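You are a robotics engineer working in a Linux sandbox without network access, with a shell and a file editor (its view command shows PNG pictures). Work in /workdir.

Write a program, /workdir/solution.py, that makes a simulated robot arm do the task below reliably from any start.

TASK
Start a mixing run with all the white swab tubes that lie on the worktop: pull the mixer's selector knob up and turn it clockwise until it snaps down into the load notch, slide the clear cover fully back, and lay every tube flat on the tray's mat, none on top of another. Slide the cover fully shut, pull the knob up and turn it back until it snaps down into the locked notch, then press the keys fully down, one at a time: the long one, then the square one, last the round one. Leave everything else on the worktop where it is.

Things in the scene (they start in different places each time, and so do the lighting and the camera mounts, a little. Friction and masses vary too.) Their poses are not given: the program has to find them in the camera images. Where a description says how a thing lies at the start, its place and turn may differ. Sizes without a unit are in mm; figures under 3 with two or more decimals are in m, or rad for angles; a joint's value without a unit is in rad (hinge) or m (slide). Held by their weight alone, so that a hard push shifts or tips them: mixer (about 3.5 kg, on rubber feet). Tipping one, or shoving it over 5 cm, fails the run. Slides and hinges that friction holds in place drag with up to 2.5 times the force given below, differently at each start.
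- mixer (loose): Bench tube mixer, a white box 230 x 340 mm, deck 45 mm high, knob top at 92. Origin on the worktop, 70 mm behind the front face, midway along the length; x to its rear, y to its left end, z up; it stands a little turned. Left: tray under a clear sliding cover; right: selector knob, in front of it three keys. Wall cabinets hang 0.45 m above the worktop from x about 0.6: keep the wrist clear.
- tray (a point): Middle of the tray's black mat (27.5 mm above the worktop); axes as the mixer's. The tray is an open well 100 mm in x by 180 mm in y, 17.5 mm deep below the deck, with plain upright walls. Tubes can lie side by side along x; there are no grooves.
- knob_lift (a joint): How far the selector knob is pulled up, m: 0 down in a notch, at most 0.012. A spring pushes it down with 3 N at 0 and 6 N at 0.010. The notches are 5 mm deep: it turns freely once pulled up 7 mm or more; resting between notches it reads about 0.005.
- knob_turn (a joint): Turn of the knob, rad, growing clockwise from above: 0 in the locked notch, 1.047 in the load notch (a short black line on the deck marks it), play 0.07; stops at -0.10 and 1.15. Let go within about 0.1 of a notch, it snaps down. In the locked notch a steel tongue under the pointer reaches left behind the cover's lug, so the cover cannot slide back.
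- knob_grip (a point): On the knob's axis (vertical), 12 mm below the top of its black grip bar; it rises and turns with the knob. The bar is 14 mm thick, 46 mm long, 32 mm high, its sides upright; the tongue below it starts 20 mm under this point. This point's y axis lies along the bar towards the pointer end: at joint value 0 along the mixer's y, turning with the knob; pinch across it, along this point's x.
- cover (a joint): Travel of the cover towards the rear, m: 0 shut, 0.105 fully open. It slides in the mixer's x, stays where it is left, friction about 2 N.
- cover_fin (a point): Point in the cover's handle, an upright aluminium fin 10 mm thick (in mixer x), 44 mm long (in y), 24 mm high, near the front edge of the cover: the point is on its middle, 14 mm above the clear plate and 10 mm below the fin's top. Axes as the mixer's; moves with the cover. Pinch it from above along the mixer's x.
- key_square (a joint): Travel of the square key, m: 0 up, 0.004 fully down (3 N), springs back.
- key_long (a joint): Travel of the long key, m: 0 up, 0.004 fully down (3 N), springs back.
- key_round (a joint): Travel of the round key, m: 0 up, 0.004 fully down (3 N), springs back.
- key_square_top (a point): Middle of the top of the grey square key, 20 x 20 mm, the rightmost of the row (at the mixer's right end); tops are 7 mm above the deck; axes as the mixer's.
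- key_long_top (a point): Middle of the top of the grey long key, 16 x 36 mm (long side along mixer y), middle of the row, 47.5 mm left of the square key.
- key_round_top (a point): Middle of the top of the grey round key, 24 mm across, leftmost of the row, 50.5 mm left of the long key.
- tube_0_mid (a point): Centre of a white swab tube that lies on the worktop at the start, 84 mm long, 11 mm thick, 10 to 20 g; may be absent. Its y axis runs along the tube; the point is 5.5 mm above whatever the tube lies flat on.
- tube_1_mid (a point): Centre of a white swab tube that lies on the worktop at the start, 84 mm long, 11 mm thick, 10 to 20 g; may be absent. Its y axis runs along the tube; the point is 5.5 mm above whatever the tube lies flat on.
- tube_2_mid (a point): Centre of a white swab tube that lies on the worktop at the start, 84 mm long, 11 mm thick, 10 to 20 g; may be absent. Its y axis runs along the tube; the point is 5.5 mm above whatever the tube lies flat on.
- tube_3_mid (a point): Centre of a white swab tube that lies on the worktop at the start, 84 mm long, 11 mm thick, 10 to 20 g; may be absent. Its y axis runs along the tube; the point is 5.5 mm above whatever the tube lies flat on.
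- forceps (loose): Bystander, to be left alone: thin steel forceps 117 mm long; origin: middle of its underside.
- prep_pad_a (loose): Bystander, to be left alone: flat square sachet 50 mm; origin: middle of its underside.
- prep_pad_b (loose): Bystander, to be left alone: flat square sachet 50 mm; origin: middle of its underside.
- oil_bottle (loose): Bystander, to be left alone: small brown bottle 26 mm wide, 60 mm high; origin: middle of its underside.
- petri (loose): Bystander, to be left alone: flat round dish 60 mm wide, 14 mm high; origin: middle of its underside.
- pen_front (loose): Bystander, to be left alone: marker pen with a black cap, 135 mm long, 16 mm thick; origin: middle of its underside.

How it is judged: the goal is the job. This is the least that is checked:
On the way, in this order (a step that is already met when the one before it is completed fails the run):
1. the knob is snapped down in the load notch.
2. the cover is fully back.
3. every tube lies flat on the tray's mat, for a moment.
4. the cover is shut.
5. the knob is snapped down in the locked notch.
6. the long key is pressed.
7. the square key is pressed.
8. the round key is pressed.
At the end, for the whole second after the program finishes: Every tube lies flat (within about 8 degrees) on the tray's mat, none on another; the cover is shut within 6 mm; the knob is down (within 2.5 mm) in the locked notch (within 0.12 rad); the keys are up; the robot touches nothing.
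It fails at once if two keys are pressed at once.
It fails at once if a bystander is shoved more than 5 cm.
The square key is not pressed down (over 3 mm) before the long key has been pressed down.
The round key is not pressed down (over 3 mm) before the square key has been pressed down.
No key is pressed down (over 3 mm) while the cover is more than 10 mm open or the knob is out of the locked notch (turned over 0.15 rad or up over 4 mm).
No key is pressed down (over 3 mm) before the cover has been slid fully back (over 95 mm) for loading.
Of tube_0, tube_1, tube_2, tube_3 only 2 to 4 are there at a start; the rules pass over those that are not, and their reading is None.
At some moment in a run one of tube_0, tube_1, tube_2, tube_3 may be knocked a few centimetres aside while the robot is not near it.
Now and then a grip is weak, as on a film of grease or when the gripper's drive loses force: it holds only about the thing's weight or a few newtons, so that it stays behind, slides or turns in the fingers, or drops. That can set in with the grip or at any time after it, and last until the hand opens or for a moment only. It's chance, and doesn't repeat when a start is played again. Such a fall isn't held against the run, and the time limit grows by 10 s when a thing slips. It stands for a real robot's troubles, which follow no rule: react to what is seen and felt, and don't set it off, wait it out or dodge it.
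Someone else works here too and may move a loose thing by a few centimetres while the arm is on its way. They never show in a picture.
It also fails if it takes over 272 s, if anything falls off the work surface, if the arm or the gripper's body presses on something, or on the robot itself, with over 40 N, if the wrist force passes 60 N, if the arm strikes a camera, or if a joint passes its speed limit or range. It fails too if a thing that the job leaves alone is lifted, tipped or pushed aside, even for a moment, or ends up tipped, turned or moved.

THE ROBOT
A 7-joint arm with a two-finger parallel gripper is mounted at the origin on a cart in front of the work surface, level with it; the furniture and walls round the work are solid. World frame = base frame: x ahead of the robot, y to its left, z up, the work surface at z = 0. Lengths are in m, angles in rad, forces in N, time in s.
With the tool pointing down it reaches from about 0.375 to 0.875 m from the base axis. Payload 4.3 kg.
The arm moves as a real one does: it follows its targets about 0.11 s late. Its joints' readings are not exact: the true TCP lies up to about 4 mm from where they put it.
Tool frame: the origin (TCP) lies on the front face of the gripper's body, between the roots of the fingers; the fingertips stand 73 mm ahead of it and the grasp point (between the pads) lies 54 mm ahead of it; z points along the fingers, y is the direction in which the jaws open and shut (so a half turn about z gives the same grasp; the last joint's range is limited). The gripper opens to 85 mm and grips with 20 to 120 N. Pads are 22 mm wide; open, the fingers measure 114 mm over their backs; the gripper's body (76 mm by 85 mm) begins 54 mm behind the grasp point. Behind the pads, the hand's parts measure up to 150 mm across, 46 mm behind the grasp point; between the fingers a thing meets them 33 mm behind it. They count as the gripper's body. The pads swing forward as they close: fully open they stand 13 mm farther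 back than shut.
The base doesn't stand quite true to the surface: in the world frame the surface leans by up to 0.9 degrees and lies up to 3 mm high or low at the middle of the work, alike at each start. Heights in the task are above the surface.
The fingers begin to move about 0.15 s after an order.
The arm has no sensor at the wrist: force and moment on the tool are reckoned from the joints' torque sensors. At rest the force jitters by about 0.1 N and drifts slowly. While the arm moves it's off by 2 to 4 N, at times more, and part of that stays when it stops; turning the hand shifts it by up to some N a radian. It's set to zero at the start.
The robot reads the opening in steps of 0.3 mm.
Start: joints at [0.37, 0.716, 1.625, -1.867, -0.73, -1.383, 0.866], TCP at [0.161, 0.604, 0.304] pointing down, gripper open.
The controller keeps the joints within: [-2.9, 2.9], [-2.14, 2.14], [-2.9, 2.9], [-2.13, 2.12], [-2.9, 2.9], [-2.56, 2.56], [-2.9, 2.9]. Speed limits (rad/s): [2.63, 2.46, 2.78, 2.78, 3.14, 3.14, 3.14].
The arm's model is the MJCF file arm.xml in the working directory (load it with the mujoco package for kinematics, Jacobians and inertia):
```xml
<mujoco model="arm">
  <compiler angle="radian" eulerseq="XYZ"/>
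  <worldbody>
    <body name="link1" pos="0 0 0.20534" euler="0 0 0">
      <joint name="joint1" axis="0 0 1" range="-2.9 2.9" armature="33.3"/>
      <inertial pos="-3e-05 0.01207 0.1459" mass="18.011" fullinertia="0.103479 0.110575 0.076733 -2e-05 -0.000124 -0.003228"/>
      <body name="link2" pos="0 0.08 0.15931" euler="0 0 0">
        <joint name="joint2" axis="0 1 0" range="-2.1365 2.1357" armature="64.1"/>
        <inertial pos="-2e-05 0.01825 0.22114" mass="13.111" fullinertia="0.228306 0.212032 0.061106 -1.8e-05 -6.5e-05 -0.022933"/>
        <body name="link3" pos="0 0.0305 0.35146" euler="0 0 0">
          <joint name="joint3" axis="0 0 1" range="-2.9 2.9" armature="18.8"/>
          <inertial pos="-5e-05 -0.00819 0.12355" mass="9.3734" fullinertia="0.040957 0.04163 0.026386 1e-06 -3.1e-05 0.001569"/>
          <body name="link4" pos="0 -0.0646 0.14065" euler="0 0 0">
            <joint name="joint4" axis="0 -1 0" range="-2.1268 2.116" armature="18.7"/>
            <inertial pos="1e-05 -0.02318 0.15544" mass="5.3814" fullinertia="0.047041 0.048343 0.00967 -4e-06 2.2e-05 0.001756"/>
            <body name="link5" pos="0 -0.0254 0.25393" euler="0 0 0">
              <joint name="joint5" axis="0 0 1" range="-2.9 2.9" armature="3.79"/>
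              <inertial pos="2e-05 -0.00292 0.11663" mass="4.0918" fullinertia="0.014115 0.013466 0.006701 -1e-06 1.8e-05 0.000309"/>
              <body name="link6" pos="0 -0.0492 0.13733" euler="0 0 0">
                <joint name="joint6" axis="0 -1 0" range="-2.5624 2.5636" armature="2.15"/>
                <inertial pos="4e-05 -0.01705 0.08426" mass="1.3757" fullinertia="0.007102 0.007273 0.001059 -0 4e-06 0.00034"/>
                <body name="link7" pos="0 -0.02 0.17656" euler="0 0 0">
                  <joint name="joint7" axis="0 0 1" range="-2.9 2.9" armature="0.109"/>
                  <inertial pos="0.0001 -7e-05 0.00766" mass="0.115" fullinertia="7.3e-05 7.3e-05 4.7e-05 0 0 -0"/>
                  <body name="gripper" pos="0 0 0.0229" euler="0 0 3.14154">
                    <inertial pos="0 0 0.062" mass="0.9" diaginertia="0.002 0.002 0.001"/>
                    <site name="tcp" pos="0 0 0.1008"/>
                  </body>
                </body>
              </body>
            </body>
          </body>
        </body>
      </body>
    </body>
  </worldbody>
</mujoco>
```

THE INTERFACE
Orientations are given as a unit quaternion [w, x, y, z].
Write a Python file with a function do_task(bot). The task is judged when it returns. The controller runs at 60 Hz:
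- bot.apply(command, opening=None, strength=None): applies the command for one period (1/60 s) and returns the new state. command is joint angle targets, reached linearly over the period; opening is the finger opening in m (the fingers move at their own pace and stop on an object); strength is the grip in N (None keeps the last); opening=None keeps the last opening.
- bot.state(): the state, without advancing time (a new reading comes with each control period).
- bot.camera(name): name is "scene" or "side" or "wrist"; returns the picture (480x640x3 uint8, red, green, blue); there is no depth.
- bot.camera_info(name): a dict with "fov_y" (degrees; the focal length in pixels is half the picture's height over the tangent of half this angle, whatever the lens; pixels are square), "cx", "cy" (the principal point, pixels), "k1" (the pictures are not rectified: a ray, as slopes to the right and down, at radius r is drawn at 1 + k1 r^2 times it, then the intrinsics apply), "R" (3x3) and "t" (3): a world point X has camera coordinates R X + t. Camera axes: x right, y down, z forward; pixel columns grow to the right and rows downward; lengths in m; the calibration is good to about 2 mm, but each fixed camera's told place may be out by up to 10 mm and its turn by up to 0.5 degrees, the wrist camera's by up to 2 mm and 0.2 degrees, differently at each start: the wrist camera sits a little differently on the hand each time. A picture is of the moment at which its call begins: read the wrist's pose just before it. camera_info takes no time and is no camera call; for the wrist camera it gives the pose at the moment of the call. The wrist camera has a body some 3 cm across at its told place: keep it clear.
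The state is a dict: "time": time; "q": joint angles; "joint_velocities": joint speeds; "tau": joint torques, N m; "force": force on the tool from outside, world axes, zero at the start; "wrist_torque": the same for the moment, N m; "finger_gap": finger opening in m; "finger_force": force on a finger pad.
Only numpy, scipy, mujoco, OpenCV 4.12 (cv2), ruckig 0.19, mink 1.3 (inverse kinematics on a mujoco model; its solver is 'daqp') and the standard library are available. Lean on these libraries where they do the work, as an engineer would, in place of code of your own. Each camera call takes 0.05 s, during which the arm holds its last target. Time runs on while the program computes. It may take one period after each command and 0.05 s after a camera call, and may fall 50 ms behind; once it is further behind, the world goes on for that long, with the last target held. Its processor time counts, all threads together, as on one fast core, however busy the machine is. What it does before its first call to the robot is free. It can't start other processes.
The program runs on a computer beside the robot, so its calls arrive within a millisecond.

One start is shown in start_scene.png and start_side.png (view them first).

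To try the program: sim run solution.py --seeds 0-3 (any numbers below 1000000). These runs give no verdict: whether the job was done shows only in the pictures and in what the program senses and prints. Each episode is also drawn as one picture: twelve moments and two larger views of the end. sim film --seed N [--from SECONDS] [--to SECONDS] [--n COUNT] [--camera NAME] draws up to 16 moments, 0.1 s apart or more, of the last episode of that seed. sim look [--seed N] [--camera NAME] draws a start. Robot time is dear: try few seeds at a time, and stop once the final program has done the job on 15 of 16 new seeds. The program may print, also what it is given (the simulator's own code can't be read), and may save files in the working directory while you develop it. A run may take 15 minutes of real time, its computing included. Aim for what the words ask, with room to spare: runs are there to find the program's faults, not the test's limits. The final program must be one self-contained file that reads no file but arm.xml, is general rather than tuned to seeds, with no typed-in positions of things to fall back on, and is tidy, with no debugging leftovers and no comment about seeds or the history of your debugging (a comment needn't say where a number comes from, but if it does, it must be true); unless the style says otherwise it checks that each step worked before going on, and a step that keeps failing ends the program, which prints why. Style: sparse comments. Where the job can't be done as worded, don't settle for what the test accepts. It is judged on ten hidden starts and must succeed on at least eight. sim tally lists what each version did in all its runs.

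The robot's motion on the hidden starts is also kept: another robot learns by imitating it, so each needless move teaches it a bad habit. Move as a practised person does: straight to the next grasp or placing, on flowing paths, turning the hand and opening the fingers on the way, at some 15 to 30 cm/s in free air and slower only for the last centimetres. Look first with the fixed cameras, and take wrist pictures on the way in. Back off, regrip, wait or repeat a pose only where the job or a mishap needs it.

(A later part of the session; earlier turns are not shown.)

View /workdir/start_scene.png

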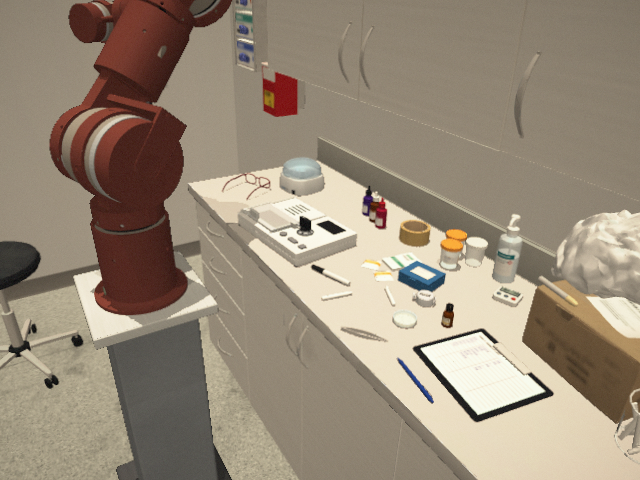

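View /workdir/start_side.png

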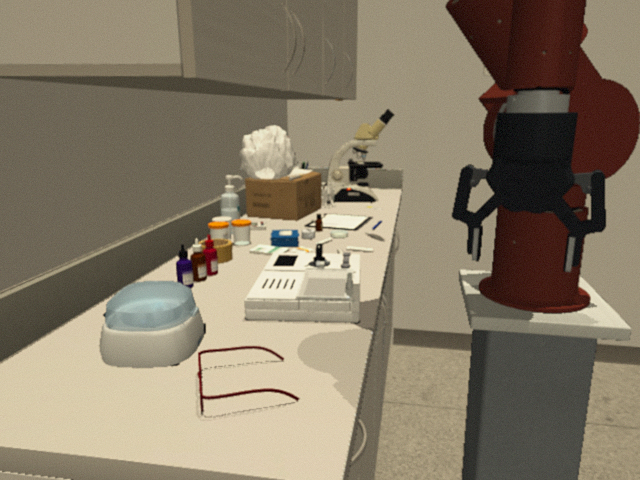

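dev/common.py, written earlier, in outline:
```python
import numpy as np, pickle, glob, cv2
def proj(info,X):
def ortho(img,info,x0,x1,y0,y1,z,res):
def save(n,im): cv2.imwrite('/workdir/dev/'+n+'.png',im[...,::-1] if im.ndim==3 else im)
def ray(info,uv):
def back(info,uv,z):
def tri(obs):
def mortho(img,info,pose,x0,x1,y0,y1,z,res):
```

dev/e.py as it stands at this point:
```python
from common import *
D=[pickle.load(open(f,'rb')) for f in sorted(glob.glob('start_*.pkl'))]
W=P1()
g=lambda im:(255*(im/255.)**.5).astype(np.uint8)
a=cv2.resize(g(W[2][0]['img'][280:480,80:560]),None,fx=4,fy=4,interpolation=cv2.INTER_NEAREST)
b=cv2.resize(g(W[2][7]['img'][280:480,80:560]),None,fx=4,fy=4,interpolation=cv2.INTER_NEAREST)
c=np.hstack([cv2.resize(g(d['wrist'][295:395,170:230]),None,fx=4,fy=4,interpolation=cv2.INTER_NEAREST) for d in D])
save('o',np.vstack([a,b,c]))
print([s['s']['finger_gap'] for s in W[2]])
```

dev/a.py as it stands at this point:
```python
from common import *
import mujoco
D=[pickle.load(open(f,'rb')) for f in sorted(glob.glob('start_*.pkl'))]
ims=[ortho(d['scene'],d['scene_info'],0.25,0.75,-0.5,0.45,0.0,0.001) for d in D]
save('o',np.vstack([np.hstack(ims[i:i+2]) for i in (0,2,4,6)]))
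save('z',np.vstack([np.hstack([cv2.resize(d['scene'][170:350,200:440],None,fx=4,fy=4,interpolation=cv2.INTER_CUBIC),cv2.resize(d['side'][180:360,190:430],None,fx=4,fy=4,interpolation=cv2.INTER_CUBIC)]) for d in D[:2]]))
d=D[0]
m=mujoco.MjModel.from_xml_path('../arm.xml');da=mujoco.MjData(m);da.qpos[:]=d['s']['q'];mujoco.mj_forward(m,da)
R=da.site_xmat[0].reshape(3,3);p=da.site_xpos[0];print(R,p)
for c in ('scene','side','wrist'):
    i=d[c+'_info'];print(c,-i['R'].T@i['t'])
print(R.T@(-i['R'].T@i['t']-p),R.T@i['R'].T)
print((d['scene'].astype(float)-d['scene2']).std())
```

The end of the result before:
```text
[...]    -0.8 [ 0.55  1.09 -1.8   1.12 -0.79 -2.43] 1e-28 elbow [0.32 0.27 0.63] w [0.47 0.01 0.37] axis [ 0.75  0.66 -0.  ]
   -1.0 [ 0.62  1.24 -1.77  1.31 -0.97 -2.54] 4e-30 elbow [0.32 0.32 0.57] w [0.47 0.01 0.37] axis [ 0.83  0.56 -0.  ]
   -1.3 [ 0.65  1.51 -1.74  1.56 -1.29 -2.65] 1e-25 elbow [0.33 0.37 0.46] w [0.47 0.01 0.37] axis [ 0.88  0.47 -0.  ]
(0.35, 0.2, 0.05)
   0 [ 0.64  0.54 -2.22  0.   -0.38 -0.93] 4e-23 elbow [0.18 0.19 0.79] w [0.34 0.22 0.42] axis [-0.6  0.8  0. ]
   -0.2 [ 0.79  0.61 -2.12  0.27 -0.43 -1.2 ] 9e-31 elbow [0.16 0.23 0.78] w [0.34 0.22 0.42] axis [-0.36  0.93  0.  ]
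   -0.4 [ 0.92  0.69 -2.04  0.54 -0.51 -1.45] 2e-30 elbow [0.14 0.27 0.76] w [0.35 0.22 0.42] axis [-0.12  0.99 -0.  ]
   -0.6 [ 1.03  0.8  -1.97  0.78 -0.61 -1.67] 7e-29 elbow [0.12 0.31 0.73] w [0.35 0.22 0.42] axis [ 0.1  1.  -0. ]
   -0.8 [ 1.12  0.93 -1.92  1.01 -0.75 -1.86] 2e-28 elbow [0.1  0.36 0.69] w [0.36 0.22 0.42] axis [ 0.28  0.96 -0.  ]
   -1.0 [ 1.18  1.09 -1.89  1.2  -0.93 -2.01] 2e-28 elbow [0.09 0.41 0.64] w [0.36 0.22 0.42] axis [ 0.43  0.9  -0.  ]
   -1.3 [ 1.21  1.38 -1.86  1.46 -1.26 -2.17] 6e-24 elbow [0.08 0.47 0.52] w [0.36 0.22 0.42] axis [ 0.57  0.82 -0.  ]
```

```bash
cd /workdir/dev && cat > g.py <<'E'
from common import *
from scipy.spatial.transform import Rotation as Rot
import mujoco
m=mujoco.MjModel.from_xml_path('../arm.xml');da=mujoco.MjData(m)
f=sorted(glob.glob('p1_*.pkl'))[0]
S,L=pickle.load(open(f,'rb'))
ims=[]
for s in S:
    if s['cam']=='wrist' or s['tag'] not in('low','tubes2'):continue
    da.qpos[:]=s['s']['q'];mujoco.mj_kinematics(m,da);p=da.xpos[6];R=da.xmat[6].reshape(3,3)
    c=proj(s['info'],p).astype(int);k=5
    big=cv2.resize(s['img'],None,fx=k,fy=k,interpolation=cv2.INTER_CUBIC)
    a=np.linspace(0,6.3,50)
    for y,col in((-.06,(0,255,0)),(0.09,(0,255,255))):
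        P=p+np.c_[.06*np.cos(a),a*0+y,.06*np.sin(a)]@R.T
        cv2.polylines(big,[((proj(s['info'],P)+.5)*k).astype(np.int32)],1,col)
    ims.append(cv2.getRectSubPix(big,(600,600),(float(c[0]*k),float(c[1]*k))))
save('o',np.vstack([np.hstack(ims[:2]),np.hstack(ims[2:])]))
Q=np.array([l[0] for l in L]);A=np.array([l[1]['q'] for l in L]);F=np.array([l[1]['force'] for l in L]);T=np.array([l[1]['wrist_torque'] for l in L])
def fk(q): da.qpos[:]=q;mujoco.mj_kinematics(m,da);return da.site_xpos[0].copy()
for i in range(140,350,6): print(i,((fk(Q[i])-fk(A[i]))*1e3).round(1),((fk(Q[i-7])-fk(A[i]))*1e3).round(1),F[i].round(1),T[i].round(2),round(L[i][1]['finger_gap'],4))
E
python g.py
```

View /workdir/dev/o.png

```text
140 [ 4.2 -3.   1. ] [1.8 0.8 0.7] [-2.4  0.8 -1.5] [ 0.17  0.35 -0.03] 0.0853
146 [ 1.6 -1.2  0.3] [ 0.8 -0.1  0.2] [-1.6  0.9 -1.5] [ 0.15  0.24 -0.02] 0.0853
152 [ 0.6 -0.8  0.1] [ 0.5 -0.7  0.1] [-2.5  0.9 -1.5] [ 0.13  0.32 -0.01] 0.0853
158 [ 0.6 -0.6  0.2] [ 0.6 -0.6  0.2] [-2.5  0.8 -1.5] [ 0.14  0.33 -0.01] 0.0853
164 [ 0.6 -0.4  0.2] [ 0.6 -0.4  0.2] [-2.1  1.2 -1.4] [ 0.16  0.29 -0.01] 0.0853
170 [-0.  -0.1 -0.1] [-0.  -0.1 -0.1] [-1.7  0.7 -1.7] [ 0.1   0.18 -0.  ] 0.0853
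176 [ 0.2 -0.3 -1. ] [-0.1 -0.1  0. ] [-1.6  0.8 -1.7] [ 0.12  0.21 -0.02] 0.0853
182 [ 1.  -1.1 -5.3] [-0.2  0.1 -0.2] [-2.   1.  -1.1] [ 0.15  0.27 -0.01] 0.0776
188 [  0.5  -2.8 -12.5] [-2.  -0.3 -1.7] [-3.3  1.5  0.7] [ 0.23  0.53 -0.02] 0.0638
194 [ -0.6  -4.8 -18. ] [-4.4 -1.  -1.5] [-2.6  1.2  0.5] [ 0.15  0.44 -0.  ] 0.0489
200 [  1.8  -4.2 -19.9] [-3.   0.6  1.1] [-2.4  1.3  0.1] [ 0.21  0.4  -0.02] 0.0399
206 [  3.3  -3.4 -20.5] [-2.1  2.   2.9] [-2.6  0.1  0.7] [0.03 0.46 0.03] 0.0399
212 [  3.5  -3.4 -19.5] [-1.8  2.   3.6] [-2.3  0.5  0.6] [0.1  0.43 0.01] 0.0399
218 [  3.5  -1.3 -16. ] [-1.2  3.4  4.4] [-3.1  2.2  1. ] [ 0.37  0.58 -0.04] 0.0399
224 [  4.    2.1 -10.2] [0.4 5.7 5.5] [-2.3  1.1 -0.1] [ 0.26  0.4  -0.07] 0.0399
230 [ 3.7  2.6 -4.2] [1.4 4.8 5.7] [-2.1  1.4  0.2] [ 0.31  0.39 -0.08] 0.0399
236 [2.6 1.  0.3] [1.6 2.  4.5] [-0.9  0.4 -0.9] [ 0.08  0.14 -0.  ] 0.0399
242 [1.4 0.1 1.5] [1.3 0.3 2.2] [-2.5  0.1 -0.9] [-0.02  0.35  0.03] 0.0399
248 [1.  0.1 1.1] [1.  0.1 1.1] [-2.3  0.  -1.2] [-0.02  0.35  0.03] 0.0399
254 [0.6 0.4 0.3] [0.6 0.4 0.3] [-2.5  0.3 -1.5] [0.01 0.36 0.03] 0.0399
260 [ 0.4  0.6 -0.2] [ 0.4  0.6 -0.2] [-2.9  0.5 -1.6] [0.04 0.41 0.01] 0.0399
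266 [ 0.4  0.7 -0.2] [ 0.6  0.2 -0.2] [-2.7  0.3 -2. ] [0.   0.39 0.02] 0.0399
272 [-0.7  4.2 -0.2] [ 0.6 -0.1 -0.2] [-2.6 -0.4 -1.8] [-0.05  0.33  0.03] 0.0364
278 [-2.6 10.5 -0.2] [ 0.6 -0.2 -0.2] [-2.5 -1.8 -1.3] [-0.27  0.36  0.09] 0.0299
284 [-4.4 16.2 -0.2] [ 0.6 -0.6 -0.2] [-2.2 -2.9 -0.8] [-0.38  0.35  0.12] 0.0299
290 [-5.5 18.8 -0.3] [ 0.7 -1.9 -0.3] [-1.8 -0.5 -0.8] [-0.12  0.28  0.05] 0.0299
296 [-5.7 19.5 -0.5] [ 0.8 -2.1 -0.5] [-1.6 -1.9 -0.3] [-0.32  0.26  0.11] 0.0299
302 [-5.  16.8 -1.1] [ 0.7 -2.3 -1.1] [-1.4 -0.7 -0.8] [-0.12  0.19  0.05] 0.0299
308 [-4.2 10.6 -1.9] [-0.  -3.3 -1.9] [-2.6 -0.5 -0.9] [-0.17  0.36  0.1 ] 0.0299
314 [-2.6  3.6 -2. ] [-0.4 -3.7 -2. ] [-0.8 -0.5 -0.4] [-0.17  0.13  0.07] 0.0299
320 [-0.7 -0.6 -1.2] [-0.1 -2.5 -1.2] [-1.3  0.5 -1. ] [0.03 0.17 0.02] 0.0299
326 [-0.1 -1.2 -0.3] [-0.1 -1.2 -0.3] [-0.6 -0.4 -0.8] [-0.09  0.08  0.02] 0.0299
332 [ 0.1 -1.   0. ] [ 0.1 -1.   0. ] [-0.9 -0.  -0.6] [ 0.01  0.11 -0.  ] 0.0299
338 [ 0.1 -0.7 -0. ] [ 0.1 -0.7 -0. ] [-0.6  0.4 -0.9] [ 0.07  0.09 -0.02] 0.0299
344 [-0.  -0.4 -0. ] [-0.  -0.4 -0. ] [-0.8  0.6 -0.9] [ 0.1   0.09 -0.02] 0.0299
```

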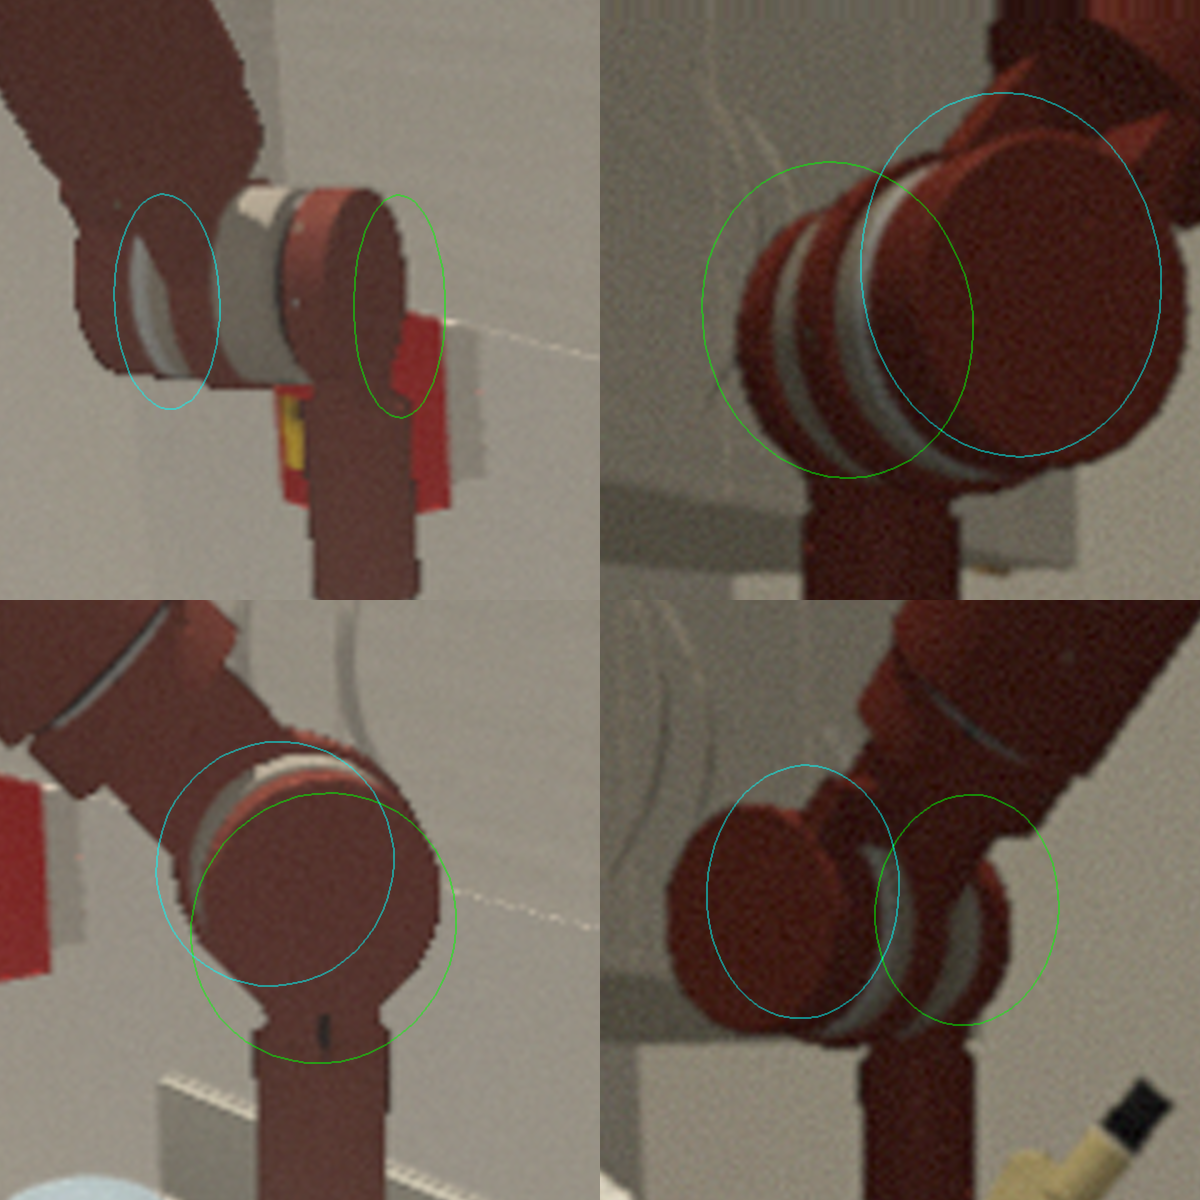

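```bash
cd /workdir/dev && cat > v0.py <<'E'
import cv2, numpy as np
from scipy.spatial.transform import Rotation
DECK=0.045
def rz(a):
    c,s=np.cos(a),np.sin(a); return np.array([[c,-s,0],[s,c,0],[0,0,1]])
class View:
    def __init__(self,img,info,gap=None,shift=np.zeros(3)):
        self.img,self.R,self.k1=img,np.asarray(info['R']),info['k1']
        self.f=240/np.tan(np.radians(info['fov_y'])/2); self.c=np.array([info['cx'],info['cy']])
        self.eye=-self.R.T@(info['t']+shift)
        self.log=np.log(cv2.cvtColor(img,cv2.COLOR_RGB2GRAY).astype(np.float32)+12)
        self.free=np.zeros((480,640),np.uint8); self.free[3:-3,3:-3]=1
        if gap is not None:
            h=gap*1300
            for s in(-1,1):
                p=[(h-9,283),(h+30,283),(h+62,325),(h+135,335),(330,350+max(0,100-h*1.2)),(330,480),(0,480),(0,408),(h*.6-9,408),(h-9,345)]
                cv2.fillPoly(self.free,[np.int32([(325+s*u,v) for u,v in p])],0)
    def project(self,X):
        c=(X-self.eye)@self.R.T; s=c[...,:2]/np.maximum(c[...,2:],1e-3)
        r2=np.minimum((s*s).sum(-1,keepdims=True),3)
        return (s*(1+self.k1*r2)*self.f+self.c).astype(np.float32)
    def sample(self,X,im):
        uv=self.project(X)
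        return cv2.remap(im,uv,None,cv2.INTER_LINEAR),cv2.remap(self.free,uv,None,cv2.INTER_NEAREST)>0
def rect(x,y,w,l,z,inset=.003):
    out=[]
    for s in(-1,1):
        out+=[(x+s*w/2,y+v,z,s,0,0) for v in np.linspace(-l/2+inset,l/2-inset,int(l/.005))]
        if w>.01: out+=[(x+u,y+s*l/2,z,0,s,0) for u in np.linspace(-w/2+inset,w/2-inset,int(w/.004))]
        else: out+=[(x,y+s*l/2,z,0,s,0)]*3
    return np.array(out)
def arc(x,y,r,z,a0=0,a1=2*np.pi):
    a=np.arange(a0,a1,.004/r); return np.c_[x+r*np.cos(a),y+r*np.sin(a),a*0+z,np.cos(a),np.sin(a),a*0]
def refine(view,E,p,R,tilt=True):
    for reach in(.005,.003,.002):
        d=np.linspace(-reach,reach,21); P=E[:,:3]@R.T+p; N=E[:,3:]@R.T
        v,ok=view.sample(P[:,None]+d[:,None]*N[:,None],view.log)
        g=np.maximum(v[:,2:]-v[:,:-2],0); k=g.argmax(1)
        w=g*(np.abs(np.arange(19)-k[:,None])*(d[1]-d[0])<.0011)
        off=(w@d[1:-1])/(w.sum(1)+1e-6); seen=ok.all(1); good=seen&(w.sum(1)>.2)
        r=P-view.eye; M=N-np.outer((N*r).sum(1)/(r@R[:,2]),R[:,2])
        J=np.c_[M,np.cross(P-p,M)]; x=np.zeros(6)
        for s in(reach/2,.001,.0005,.0005):
            W=good/(1+((J@x-off)/s)**2)**2
            x=np.linalg.solve((J.T*W)@J+np.diag([.01,.01,.01]+[1e-3 if tilt else 1e3]*2+[1e-4]),(J.T*W)@off)
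        p=p+x[:3];R=Rotation.from_rotvec(x[3:]).as_matrix()@R
    res=off-J@x
    return p,R,res,good,seen,M
def finger_px(img):
    g=cv2.cvtColor(img,cv2.COLOR_RGB2GRAY).astype(float)
    out=[]
    for s,c0 in((1,212),(-1,437)):
        cols=c0+s*np.arange(-12,13); prof=np.log(g[338:352,cols].mean(0)+12); d=np.diff(prof);k=d.argmax();w=np.maximum(d[k-1:k+2],0)
        u=(w@(cols[k-1:k+2]+s*.5))/w.sum()
        c=int(round(u))-s*np.arange(5,11); prof=np.log(g[293:322,c].mean(1)+12);d=-np.diff(prof);k=d.argmax();w=np.maximum(d[k-1:k+2],0)
        out.append((u,293.5+w@np.arange(k-1,k+2)/w.sum()))
    return np.array(out)
E
cat > h.py <<'E'
from common import *
from v0 import *
D=[pickle.load(open(f,'rb')) for f in sorted(glob.glob('start_*.pkl'))]
F=np.array([finger_px(d['wrist']) for d in D]);print(np.c_[F.mean(1),F[:,1]-F[:,0]].round(2))
W=P1()
par=dict(disp=[.115,-.097,.05,.09,.0455],rnd=[-.036,-.0525,.012,.052],long=[-.036,-.103,.016,.036,.052],sq=[-.036,-.1505,.02,.02,.052],dial=[.03,-.077,.027,.046],**{'v%d'%i:[.076+.015*i,.074,.004,.06,.0455] for i in range(5)})
init=[(.468,.165,.045),(.4754,.191,.268),(.535,.15,.05)]
def edges(par):
    o={k:(rect(*v) if len(v)==5 else arc(*v,*((-.9,.9) if k=='dial' else ()))) for k,v in par.items()}
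    return np.vstack(list(o.values())),np.concatenate([[k]*len(v) for k,v in o.items()])
E,lab=edges(par)
for k,w in enumerate(W):
    fp=finger_px(w[0]['img']).mean(0); sh=np.r_[(fp-[324.9,307.5])*.141/386,0]; print('shift',sh)
    # coarse
    v=View(w[2]['img'],w[2]['info'],.085,sh);best=None
    for yaw in np.arange(-.1,.4,.02):
        for x in np.arange(.42,.58,.003):
            ys=np.arange(.08,.26,.003);P=E[:,:3]@rz(yaw).T;N=E[:,3:]@rz(yaw).T
            Q=P[None]+np.c_[ys*0+x,ys,ys*0][:,None]
            a,o1=v.sample(Q+N*.002,v.log);b,o2=v.sample(Q-N*.002,v.log);sc=(np.clip(a-b,-.3,.3)*o1*o2).sum(1)
            if best is None or sc.max()>best[0]:best=(sc.max(),x,ys[sc.argmax()],yaw)
    init[k]=best[1:]
    for i in range(1,6):
        v=View(w[i]['img'],w[i]['info'],w[i]['s']['finger_gap'],sh)
        for tilt in(True,False):
            p,R,res,good,seen,M=refine(v,E,np.r_[init[k][:2],0],rz(init[k][2]),tilt)
            print(k,i,(p*1e3).round(1),np.degrees(Rotation.from_matrix(R).as_euler('zyx')).round(2),seen.sum(),good.sum(),(good&(abs(res)<.0007)).sum(),(np.median(abs(res[good]))*1e3).round(2),end=' | ')
        print()
pickle.dump(init,open('init.pkl','wb'))
E
python h.py
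```

```text
[[ 3.2446e+02  3.0796e+02  2.2572e+02 -1.1000e-01]
 [ 3.2090e+02  3.0896e+02  2.2458e+02 -3.8000e-01]
 [ 3.2618e+02  3.1035e+02  2.2512e+02 -1.0500e+00]
 [ 3.2523e+02  3.1024e+02  2.2372e+02  6.7000e-01]
 [ 3.2450e+02  3.0409e+02  2.2170e+02 -3.2000e-01]
 [ 3.2595e+02  3.0897e+02  2.2668e+02 -1.1000e-01]
 [ 3.2561e+02  3.0254e+02  2.2380e+02  7.8000e-01]
 [ 3.2302e+02  3.0753e+02  2.2482e+02 -1.3400e+00]]
shift [0.00046815 0.00104243 0.        ]
0 1 [478.3 111.1   6.3] [ 3.15  1.01 -0.14] 150 150 136 0.2 | 0 1 [480.7 109.9   2.1] [ 3.29  0.   -0.  ] 150 150 132 0.23 | 
0 2 [483.8 108.5  -1.4] [ 3.63 -0.48  0.11] 236 235 213 0.23 | 0 2 [483.5 108.6  -0.8] [ 3.59 -0.    0.  ] 235 235 206 0.27 | 
0 3 [484.  108.9  -0.5] [ 3.91 -0.57  0.5 ] 169 169 151 0.24 | 0 3 [483.4 108.9   0.9] [ 3.75 -0.    0.  ] 168 168 150 0.24 | 
0 4 [480.2 110.5   4.6] [ 3.26  0.57 -0.24] 141 141 129 0.21 | 0 4 [481.2 110.3   2.6] [ 3.36  0.   -0.  ] 141 141 130 0.24 | 
0 5 [480.5 111.9   0.6] [3.88 0.08 1.25] 109 108 94 0.17 | 0 5 [480.9 111.   -0.7] [3.69 0.   0.  ] 109 109 92 0.24 | 
shift [-0.00146083  0.00053166  0.        ]
1 1 [476.8 191.5  -1.5] [15.5  -0.82  0.36] 186 186 164 0.26 | 1 1 [476.  191.3   0.6] [15.49 -0.    0.  ] 185 185 159 0.29 | 
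1 2 [477.6 191.5  -1.9] [15.27 -0.71 -0.26] 267 267 238 0.24 | 1 2 [4.767e+02 1.916e+02 4.000e-01] [15.42 -0.   -0.  ] 267 267 236 0.23 | 
1 3 [477.2 191.   -2.2] [15.4  -0.46 -1.28] 132 132 117 0.21 | 1 3 [477.  192.3   0.9] [15.25 -0.   -0.  ] 132 132 111 0.37 | 
1 4 [4.763e+02 1.919e+02 2.000e-01] [15.79 -0.18  0.82] 189 188 165 0.26 | 1 4 [4.763e+02 1.919e+02 4.000e-01] [15.49 -0.    0.  ] 189 189 162 0.28 | 
1 5 [ 4.734e+02  1.949e+02 -2.000e-01] [15.45  0.19  0.89] 183 179 156 0.22 | 1 5 [473.8 194.5  -0.6] [15.39 -0.    0.  ] 183 183 152 0.32 | 
shift [-0.00014689 -0.00124452  0.        ]
2 1 [546.3  83.6   2.3] [4.13 0.32 0.16] 98 98 93 0.28 | 2 1 [547.2  83.    1.4] [ 4.18  0.   -0.  ] 98 98 93 0.29 | 
2 2 [551.7  81.1  -3.2] [ 4.47 -0.88 -0.37] 213 213 184 0.26 | 2 2 [550.4  81.3  -0.7] [ 4.59 -0.   -0.  ] 212 211 185 0.3 | 
2 3 [5.48e+02 8.33e+01 4.00e-01] [4.22 0.24 1.03] 109 106 97 0.25 | 2 3 [550.6  81.5  -0.7] [4.75 0.   0.  ] 108 108 100 0.32 | 
2 4 [546.5  83.8   2.3] [ 3.93  0.07 -0.26] 89 89 89 0.35 | 2 4 [546.6  84.    2.5] [ 4.21 -0.    0.  ] 86 86 84 0.35 | 
2 5 [548.   85.8  -1.8] [ 3.74 -0.04 -0.41] 16 15 13 0.24 | 2 5 [548.   85.9  -1.9] [ 3.72 -0.   -0.  ] 16 15 13 0.23 |
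```

```bash
cd /workdir/dev && cat > i.py <<'E'
from common import *
from v0 import *
import mujoco
from scipy.optimize import least_squares
m=mujoco.MjModel.from_xml_path('../arm.xml');da=mujoco.MjData(m)
def fk(q): da.qpos[:]=q;mujoco.mj_kinematics(m,da);return da.site_xpos[0].copy(),da.site_xmat[0].reshape(3,3).copy()
W=P1();init=pickle.load(open('init.pkl','rb'))
par=dict(disp=[.115,-.097,.05,.09,.0455],rnd=[-.036,-.0525,.012,.052],long=[-.036,-.103,.016,.036,.052],sq=[-.036,-.1505,.02,.02,.052],dial=[.03,-.077,.027,.046],**{'v%d'%i:[.076+.015*i,.074,.004,.06,.0455] for i in range(5)})
o={k:(rect(*v) if len(v)==5 else arc(*v,*((-.9,.9) if k=='dial' else ()))) for k,v in par.items()}
E=np.vstack(list(o.values()));lab=np.concatenate([[min(i,5)]*len(v) for i,v in enumerate(o.values())])
obs=[]
for k,w in enumerate(W):
    F=finger_px(w[0]['img']);fp=F.mean(0);gp=F[1,0]-F[0,0]
    sh=np.r_[(fp-[324.9,307.5])*.141/386,0]
    for i in range(1,6):
        v=View(w[i]['img'],w[i]['info'],w[i]['s']['finger_gap'],sh)
        p,R,res,good,seen,M=refine(v,E,np.r_[init[k][:2],0],rz(init[k][2]),True)
        uv=v.project((E[:,:3]+E[:,3:]*res[:,None])@R.T+p)[good]
        info=dict(w[i]['info']);tp,tR=fk(w[i]['s']['q'])
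        obs.append((k,w[i]['s']['q'],tR.T@(v.eye-tp),tR.T@v.R.T,uv,good,info))
    print(fp,gp)
def f(x,show=False):
    dt,dr,df,tilt=x[:3],x[3:6],x[6],x[7:9];mod=x[9:33].reshape(6,4);per=x[33:].reshape(3,-1);r=[]
    for k,q,ce,cR,uv,good,info in obs:
        s=per[k];tp,tR=fk(q+s[4:11]);info=dict(info);info['fov_y']+=df
        Rc=tR@cR@Rotation.from_rotvec(dr+s[11:14]).as_matrix();eye=tp+tR@(ce+dt+s[14:17]);info['R']=Rc.T;info['t']=-Rc.T@eye
        o_,d=ray(info,uv);R=Rotation.from_rotvec([*tilt,0]).as_matrix()@rz(init[k][2]+s[3]);p=np.r_[init[k][:2],0]+s[:3]
        o_=(o_-p)@R;d=d@R;e=E[good];mm=mod[lab[good]];z=e[:,2]+mm[:,2]
        Q=o_+d*((z-o_[2])/d[:,2])[:,None]
        r.append((((Q-e[:,:3])[:,:2]-mm[:,:2])*e[:,3:5]).sum(1)/.0004-mm[:,3]/.0004)
    r=np.concatenate(r)
    if show:print('rms',np.median(abs(r))*.4)
    r=np.sign(r)*np.sqrt(np.log1p(r*r))*.4
    return np.r_[r,dt/.003,dr/.01,df/.3,mod[:,:2].ravel()/.002,mod[:,2]/[.0003,.0002,.0002,.0002,.002,.0005],mod[:,3]/.001,per[:,4:11].ravel()/.002,per[:,11:14].ravel()/.002,per[:,14:17].ravel()/.0007]
r=least_squares(f,np.zeros(33+51),x_scale=.001);x=r.x;f(x,1)
np.set_printoptions(suppress=True,linewidth=150)
print('dt',x[:3]*1e3,'dr',np.degrees(x[3:6]),'df',x[6],'tilt',np.degrees(x[7:9]));print((x[9:33].reshape(6,4)*1e3).round(2));print((x[33:].reshape(3,-1)*1e3).round(1))
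E
python i.py
```

```text
[326.1816045  310.35374156] 225.11643942420096
[320.90085605 308.95547182] 224.58328742013788
[324.49788156 304.09302385] 221.70061470656393
rms 0.14825360517312786
dt [ 2.1432758  -0.49752185  0.45299619] dr [ 0.08443041  0.12037816 -0.22984752] df 0.0374172343998439 tilt [ 0.00369991 -0.19445498]
[[-0.07  0.46  0.04  0.15]
 [ 0.42 -0.32 -0.03  0.24]
 [ 0.59 -0.38 -0.02  0.34]
 [ 0.59 -0.07 -0.01  0.47]
 [-0.32  0.36  0.11 -0.02]
 [-1.23 -0.05  0.23  0.28]]
[[ 0.2  1.  -0.5  1.1  0.   0.2 -1.  -0.8  0.4 -0.5 -0.2 -0.3  0.8  0.1 -0.3 -0.2  0. ]
 [-1.2  3.2 -0.4  6.3 -0.   0.3 -0.8 -0.5  0.8 -1.3 -0.1 -0.2 -0.2 -0.1  0.  -0.   0. ]
 [ 0.9  2.  -2.2 -5.6  0.   0.4 -0.8 -0.8  0.6 -0.9  0.1  0.5 -0.4 -0.1  0.3  0.2  0. ]]
```

```bash
cd /workdir/dev && cat > j.py <<'E'
from common import *
from v0 import *
W=P1();init=pickle.load(open('init.pkl','rb'))
E=np.vstack([rect(.115,-.0957,.0503,.0903,.0455),arc(-.0355,-.052,.0123,.052),rect(-.0355,-.1025,.0166,.0366,.052),rect(-.0355,-.15,.0206,.0206,.052),arc(.0297,-.0758,.027,.046,-.9,.9)]+[rect(.075+.015*i,.0748,.0046,.0606,.0457) for i in range(5)])
def tile(v,p,R,x0,x1,y0,y1,z,res=.00025):
    X,Y=np.meshgrid(np.arange(x1,x0,-res),np.arange(y1,y0,-res),indexing='ij')
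    im=v.sample(np.stack([X,Y,X*0+z],-1)@R.T+p,v.img)[0];im=np.clip(im*1.5,0,255).astype(np.uint8)
    for x in np.arange(x0,x1,.01): r=int((x1-x)/res);cv2.line(im,(0,r),(1000,r),(255,0,0));cv2.putText(im,'%d'%round(x*1e3),(6,r-2),0,.4,(255,0,0))
    for y in np.arange(y0,y1,.01): r=int((y1-y)/res);cv2.line(im,(r,0),(r,1000),(255,0,0));cv2.putText(im,'%d'%round(y*1e3),(r+1,12),0,.4,(255,0,0))
    return im[:300,:380]
T={}
for k,w in enumerate(W):
    sh=np.r_[(finger_px(w[0]['img']).mean(0)-[324.9,301])*.141/386,0]
    for i in range(1,6):
        v=View(w[i]['img'],w[i]['info'],w[i]['s']['finger_gap'],sh)
        p,R,*_=refine(v,E,np.r_[init[k][:2],0]+[0,.002,0],rz(init[k][2]),False);T[k,i]=v,p,R;print(k,i,p.round(4))
rows=[[tile(*T[a],-.01,.07,-.12,-.02,.092) for a in((0,2),(1,2),(1,3),(1,5),(0,5))]]
for z in(.069,.075): rows.append([tile(*T[a],-.09,-.01,.03,.13,z) for a in((0,2),(0,3),(1,4),(2,3),(2,5))])
rows.append([tile(*T[a],-.08,.08,-.03,.18,.0275,.00053) for a in((0,2),(0,5),(1,4),(2,3),(2,2))])
rows.append([tile(*T[a],-.08,.08,-.03,.18,.045,.00053) for a in((0,2),(0,5),(1,4),(2,3),(2,2))])
save('o',np.vstack([np.hstack(r) for r in rows]))
E
python j.py
```

View /workdir/dev/o.png

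```text
0 1 [ 0.4835  0.1101 -0.0011]
0 2 [ 0.4836  0.1104 -0.0005]
0 3 [4.836e-01 1.110e-01 4.000e-04]
0 4 [4.828e-01 1.112e-01 4.000e-04]
0 5 [ 0.4836  0.1107 -0.0009]
1 1 [4.763e-01 1.935e-01 3.000e-04]
1 2 [ 0.4772  0.1934 -0.    ]
1 3 [0.4772 0.1941 0.0005]
1 4 [4.766e-01 1.939e-01 1.000e-04]
1 5 [ 4.765e-01  1.940e-01 -2.000e-04]
2 1 [ 0.5508  0.083  -0.0027]
2 2 [ 0.5505  0.0834 -0.0012]
2 3 [ 0.5505  0.0838 -0.0012]
2 4 [ 0.5498  0.0841 -0.0013]
2 5 [ 0.5489  0.0844 -0.0043]
```

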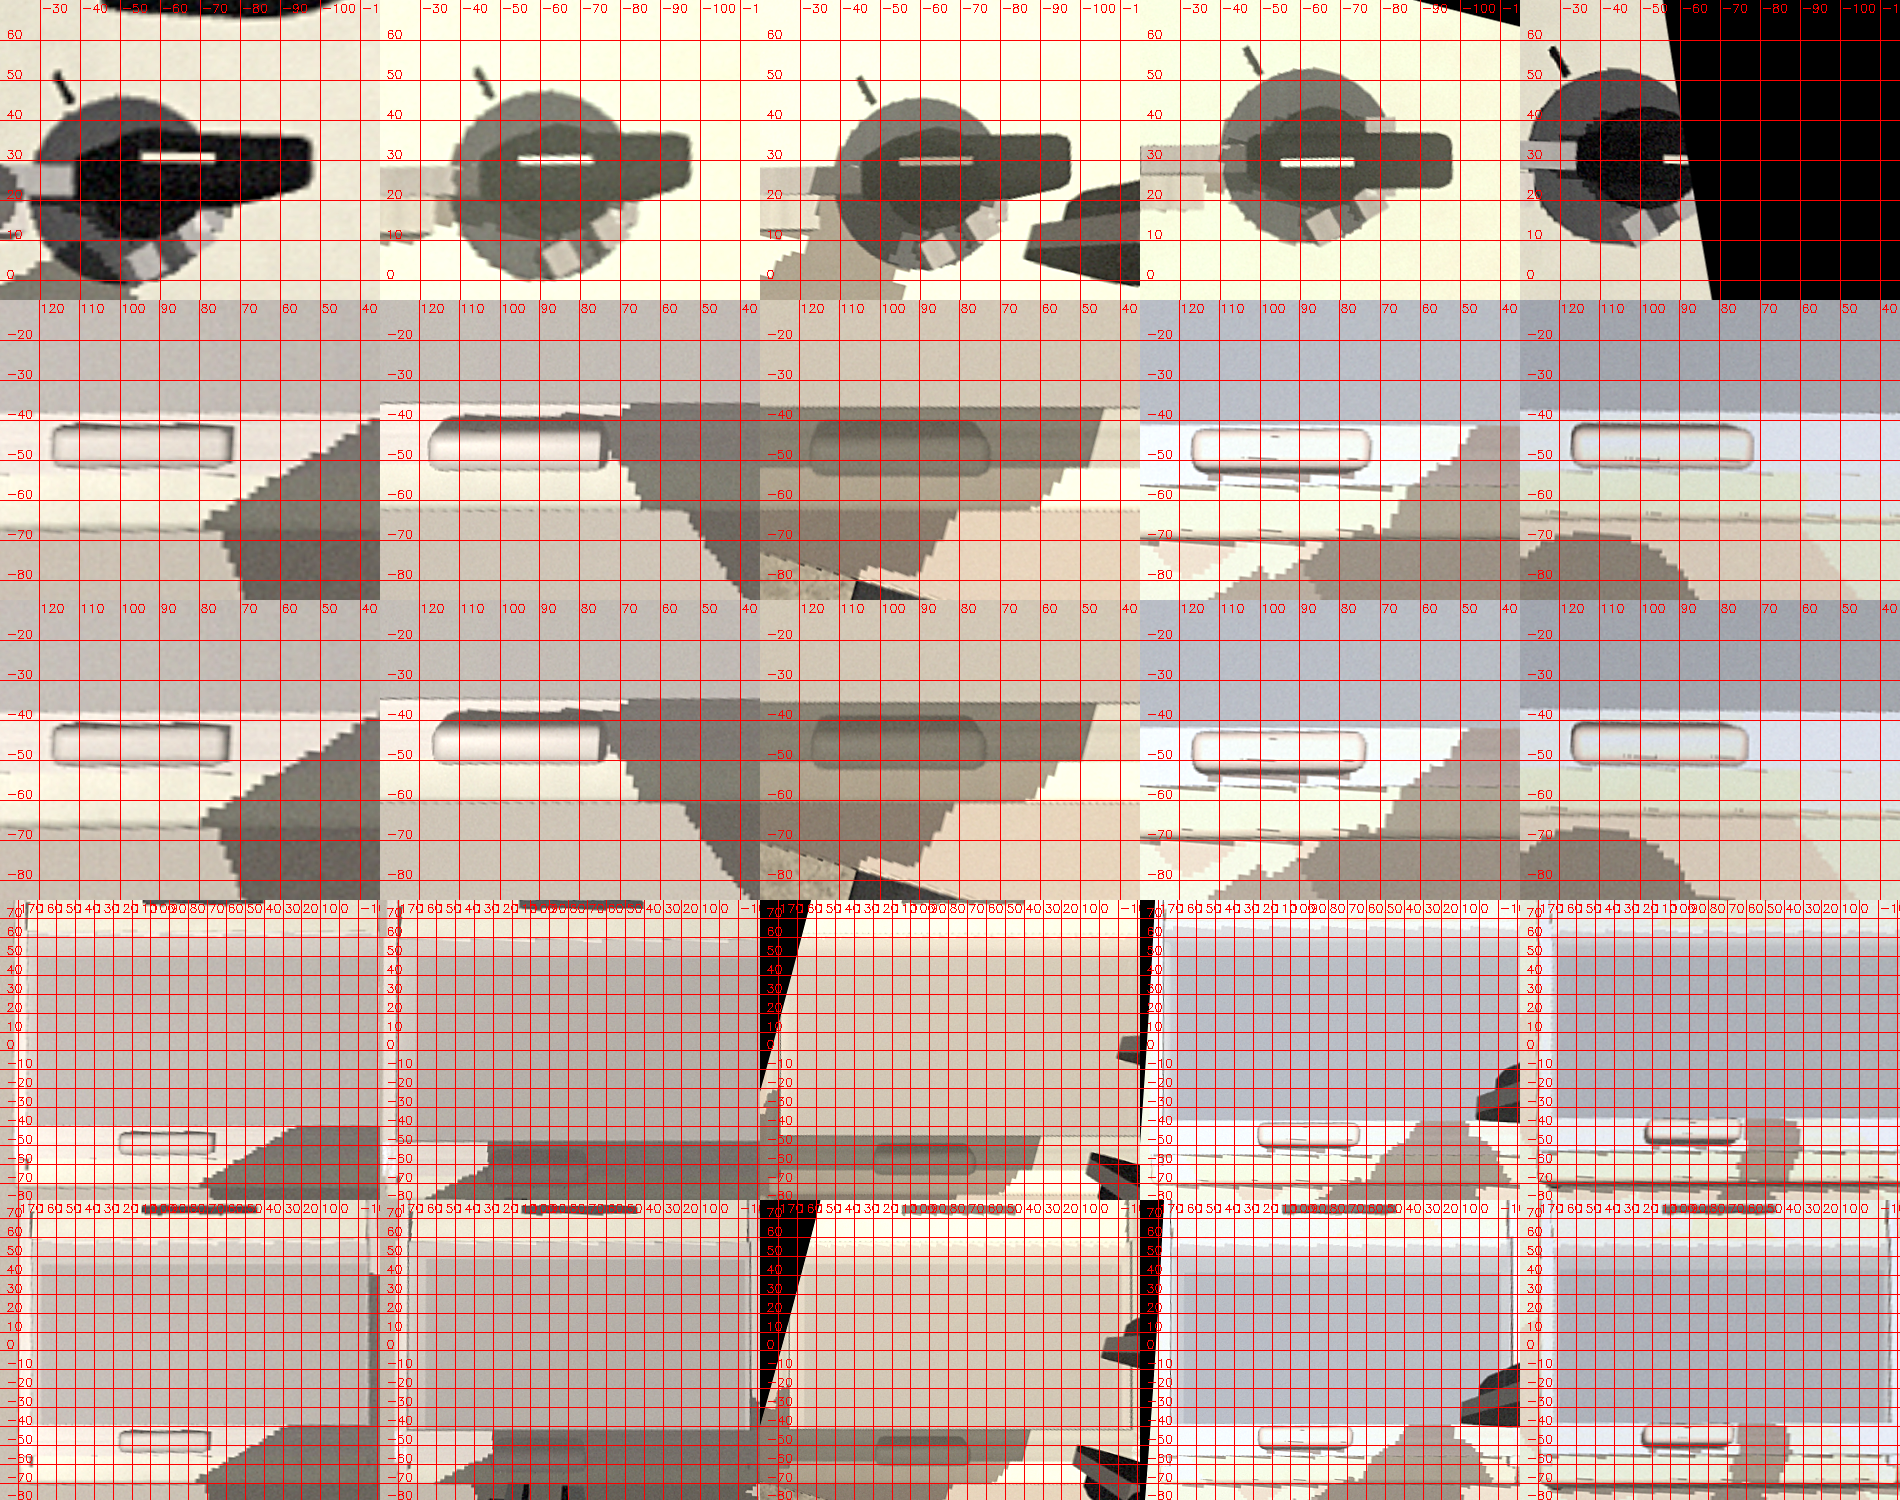

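```bash
cd /workdir && mkdir -p dev/looks && for s in $(seq 100 139); do f=$(sim look --seed $s | sed 's/picture: //'); mv $f dev/looks/$s.png; done; cd dev; cat > k.py <<'E'
from common import *
D=[pickle.load(open(f,'rb')) for f in sorted(glob.glob('start_*.pkl'))]
from scipy.spatial.transform import Rotation as Rot
ref=D[2];sift=cv2.SIFT_create(contrastThreshold=.015)
mask=np.zeros((480,640),np.uint8);mask[150:,360:]=255;mask[150:200,200:330]=255;mask[265:345,360:450]=0
def feat(im,mk=None): return sift.detectAndCompute(cv2.resize(cv2.cvtColor(im,cv2.COLOR_RGB2GRAY),None,fx=2,fy=2),None if mk is None else cv2.resize(mk,None,fx=2,fy=2))
k0,d0=feat(ref['scene'],mask);out=[(d['scene'],d['scene_info']) for d in D]
for f in sorted(glob.glob('looks/*.png')):
    im=cv2.imread(f)[...,::-1].copy();k1,d1=feat(im)
    ms=[a for a,b in cv2.BFMatcher().knnMatch(d0,d1,k=2) if a.distance<.75*b.distance]
    a=ray(ref['scene_info'],np.array([k0[x.queryIdx].pt for x in ms])/2)[1];b=ray(ref['scene_info'],np.array([k1[x.trainIdx].pt for x in ms])/2)[1]
    a/=np.linalg.norm(a,axis=1)[:,None];b/=np.linalg.norm(b,axis=1)[:,None];w=np.linalg.norm(a-b-np.median(a-b,0),axis=1)<.02
    for t in(.01,.005,.003,.003): R=Rot.align_vectors(b[w],a[w])[0];w=np.linalg.norm(R.apply(a)-b,axis=1)<t
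    i=dict(ref['scene_info']);e=-i['R'].T@i['t'];i['R']=i['R']@R.as_matrix();i['t']=-i['R']@e;out.append((im,i))
pickle.dump(out,open('scenes.pkl','wb'))
ims=[ortho(a,b,.3,.78,-.56,.44,0.005,.0026) for a,b in out[8:]]
save('o',np.vstack([np.hstack(ims[i:i+5]) for i in range(0,40,5)]))
E
python k.py
```

View /workdir/dev/o.png

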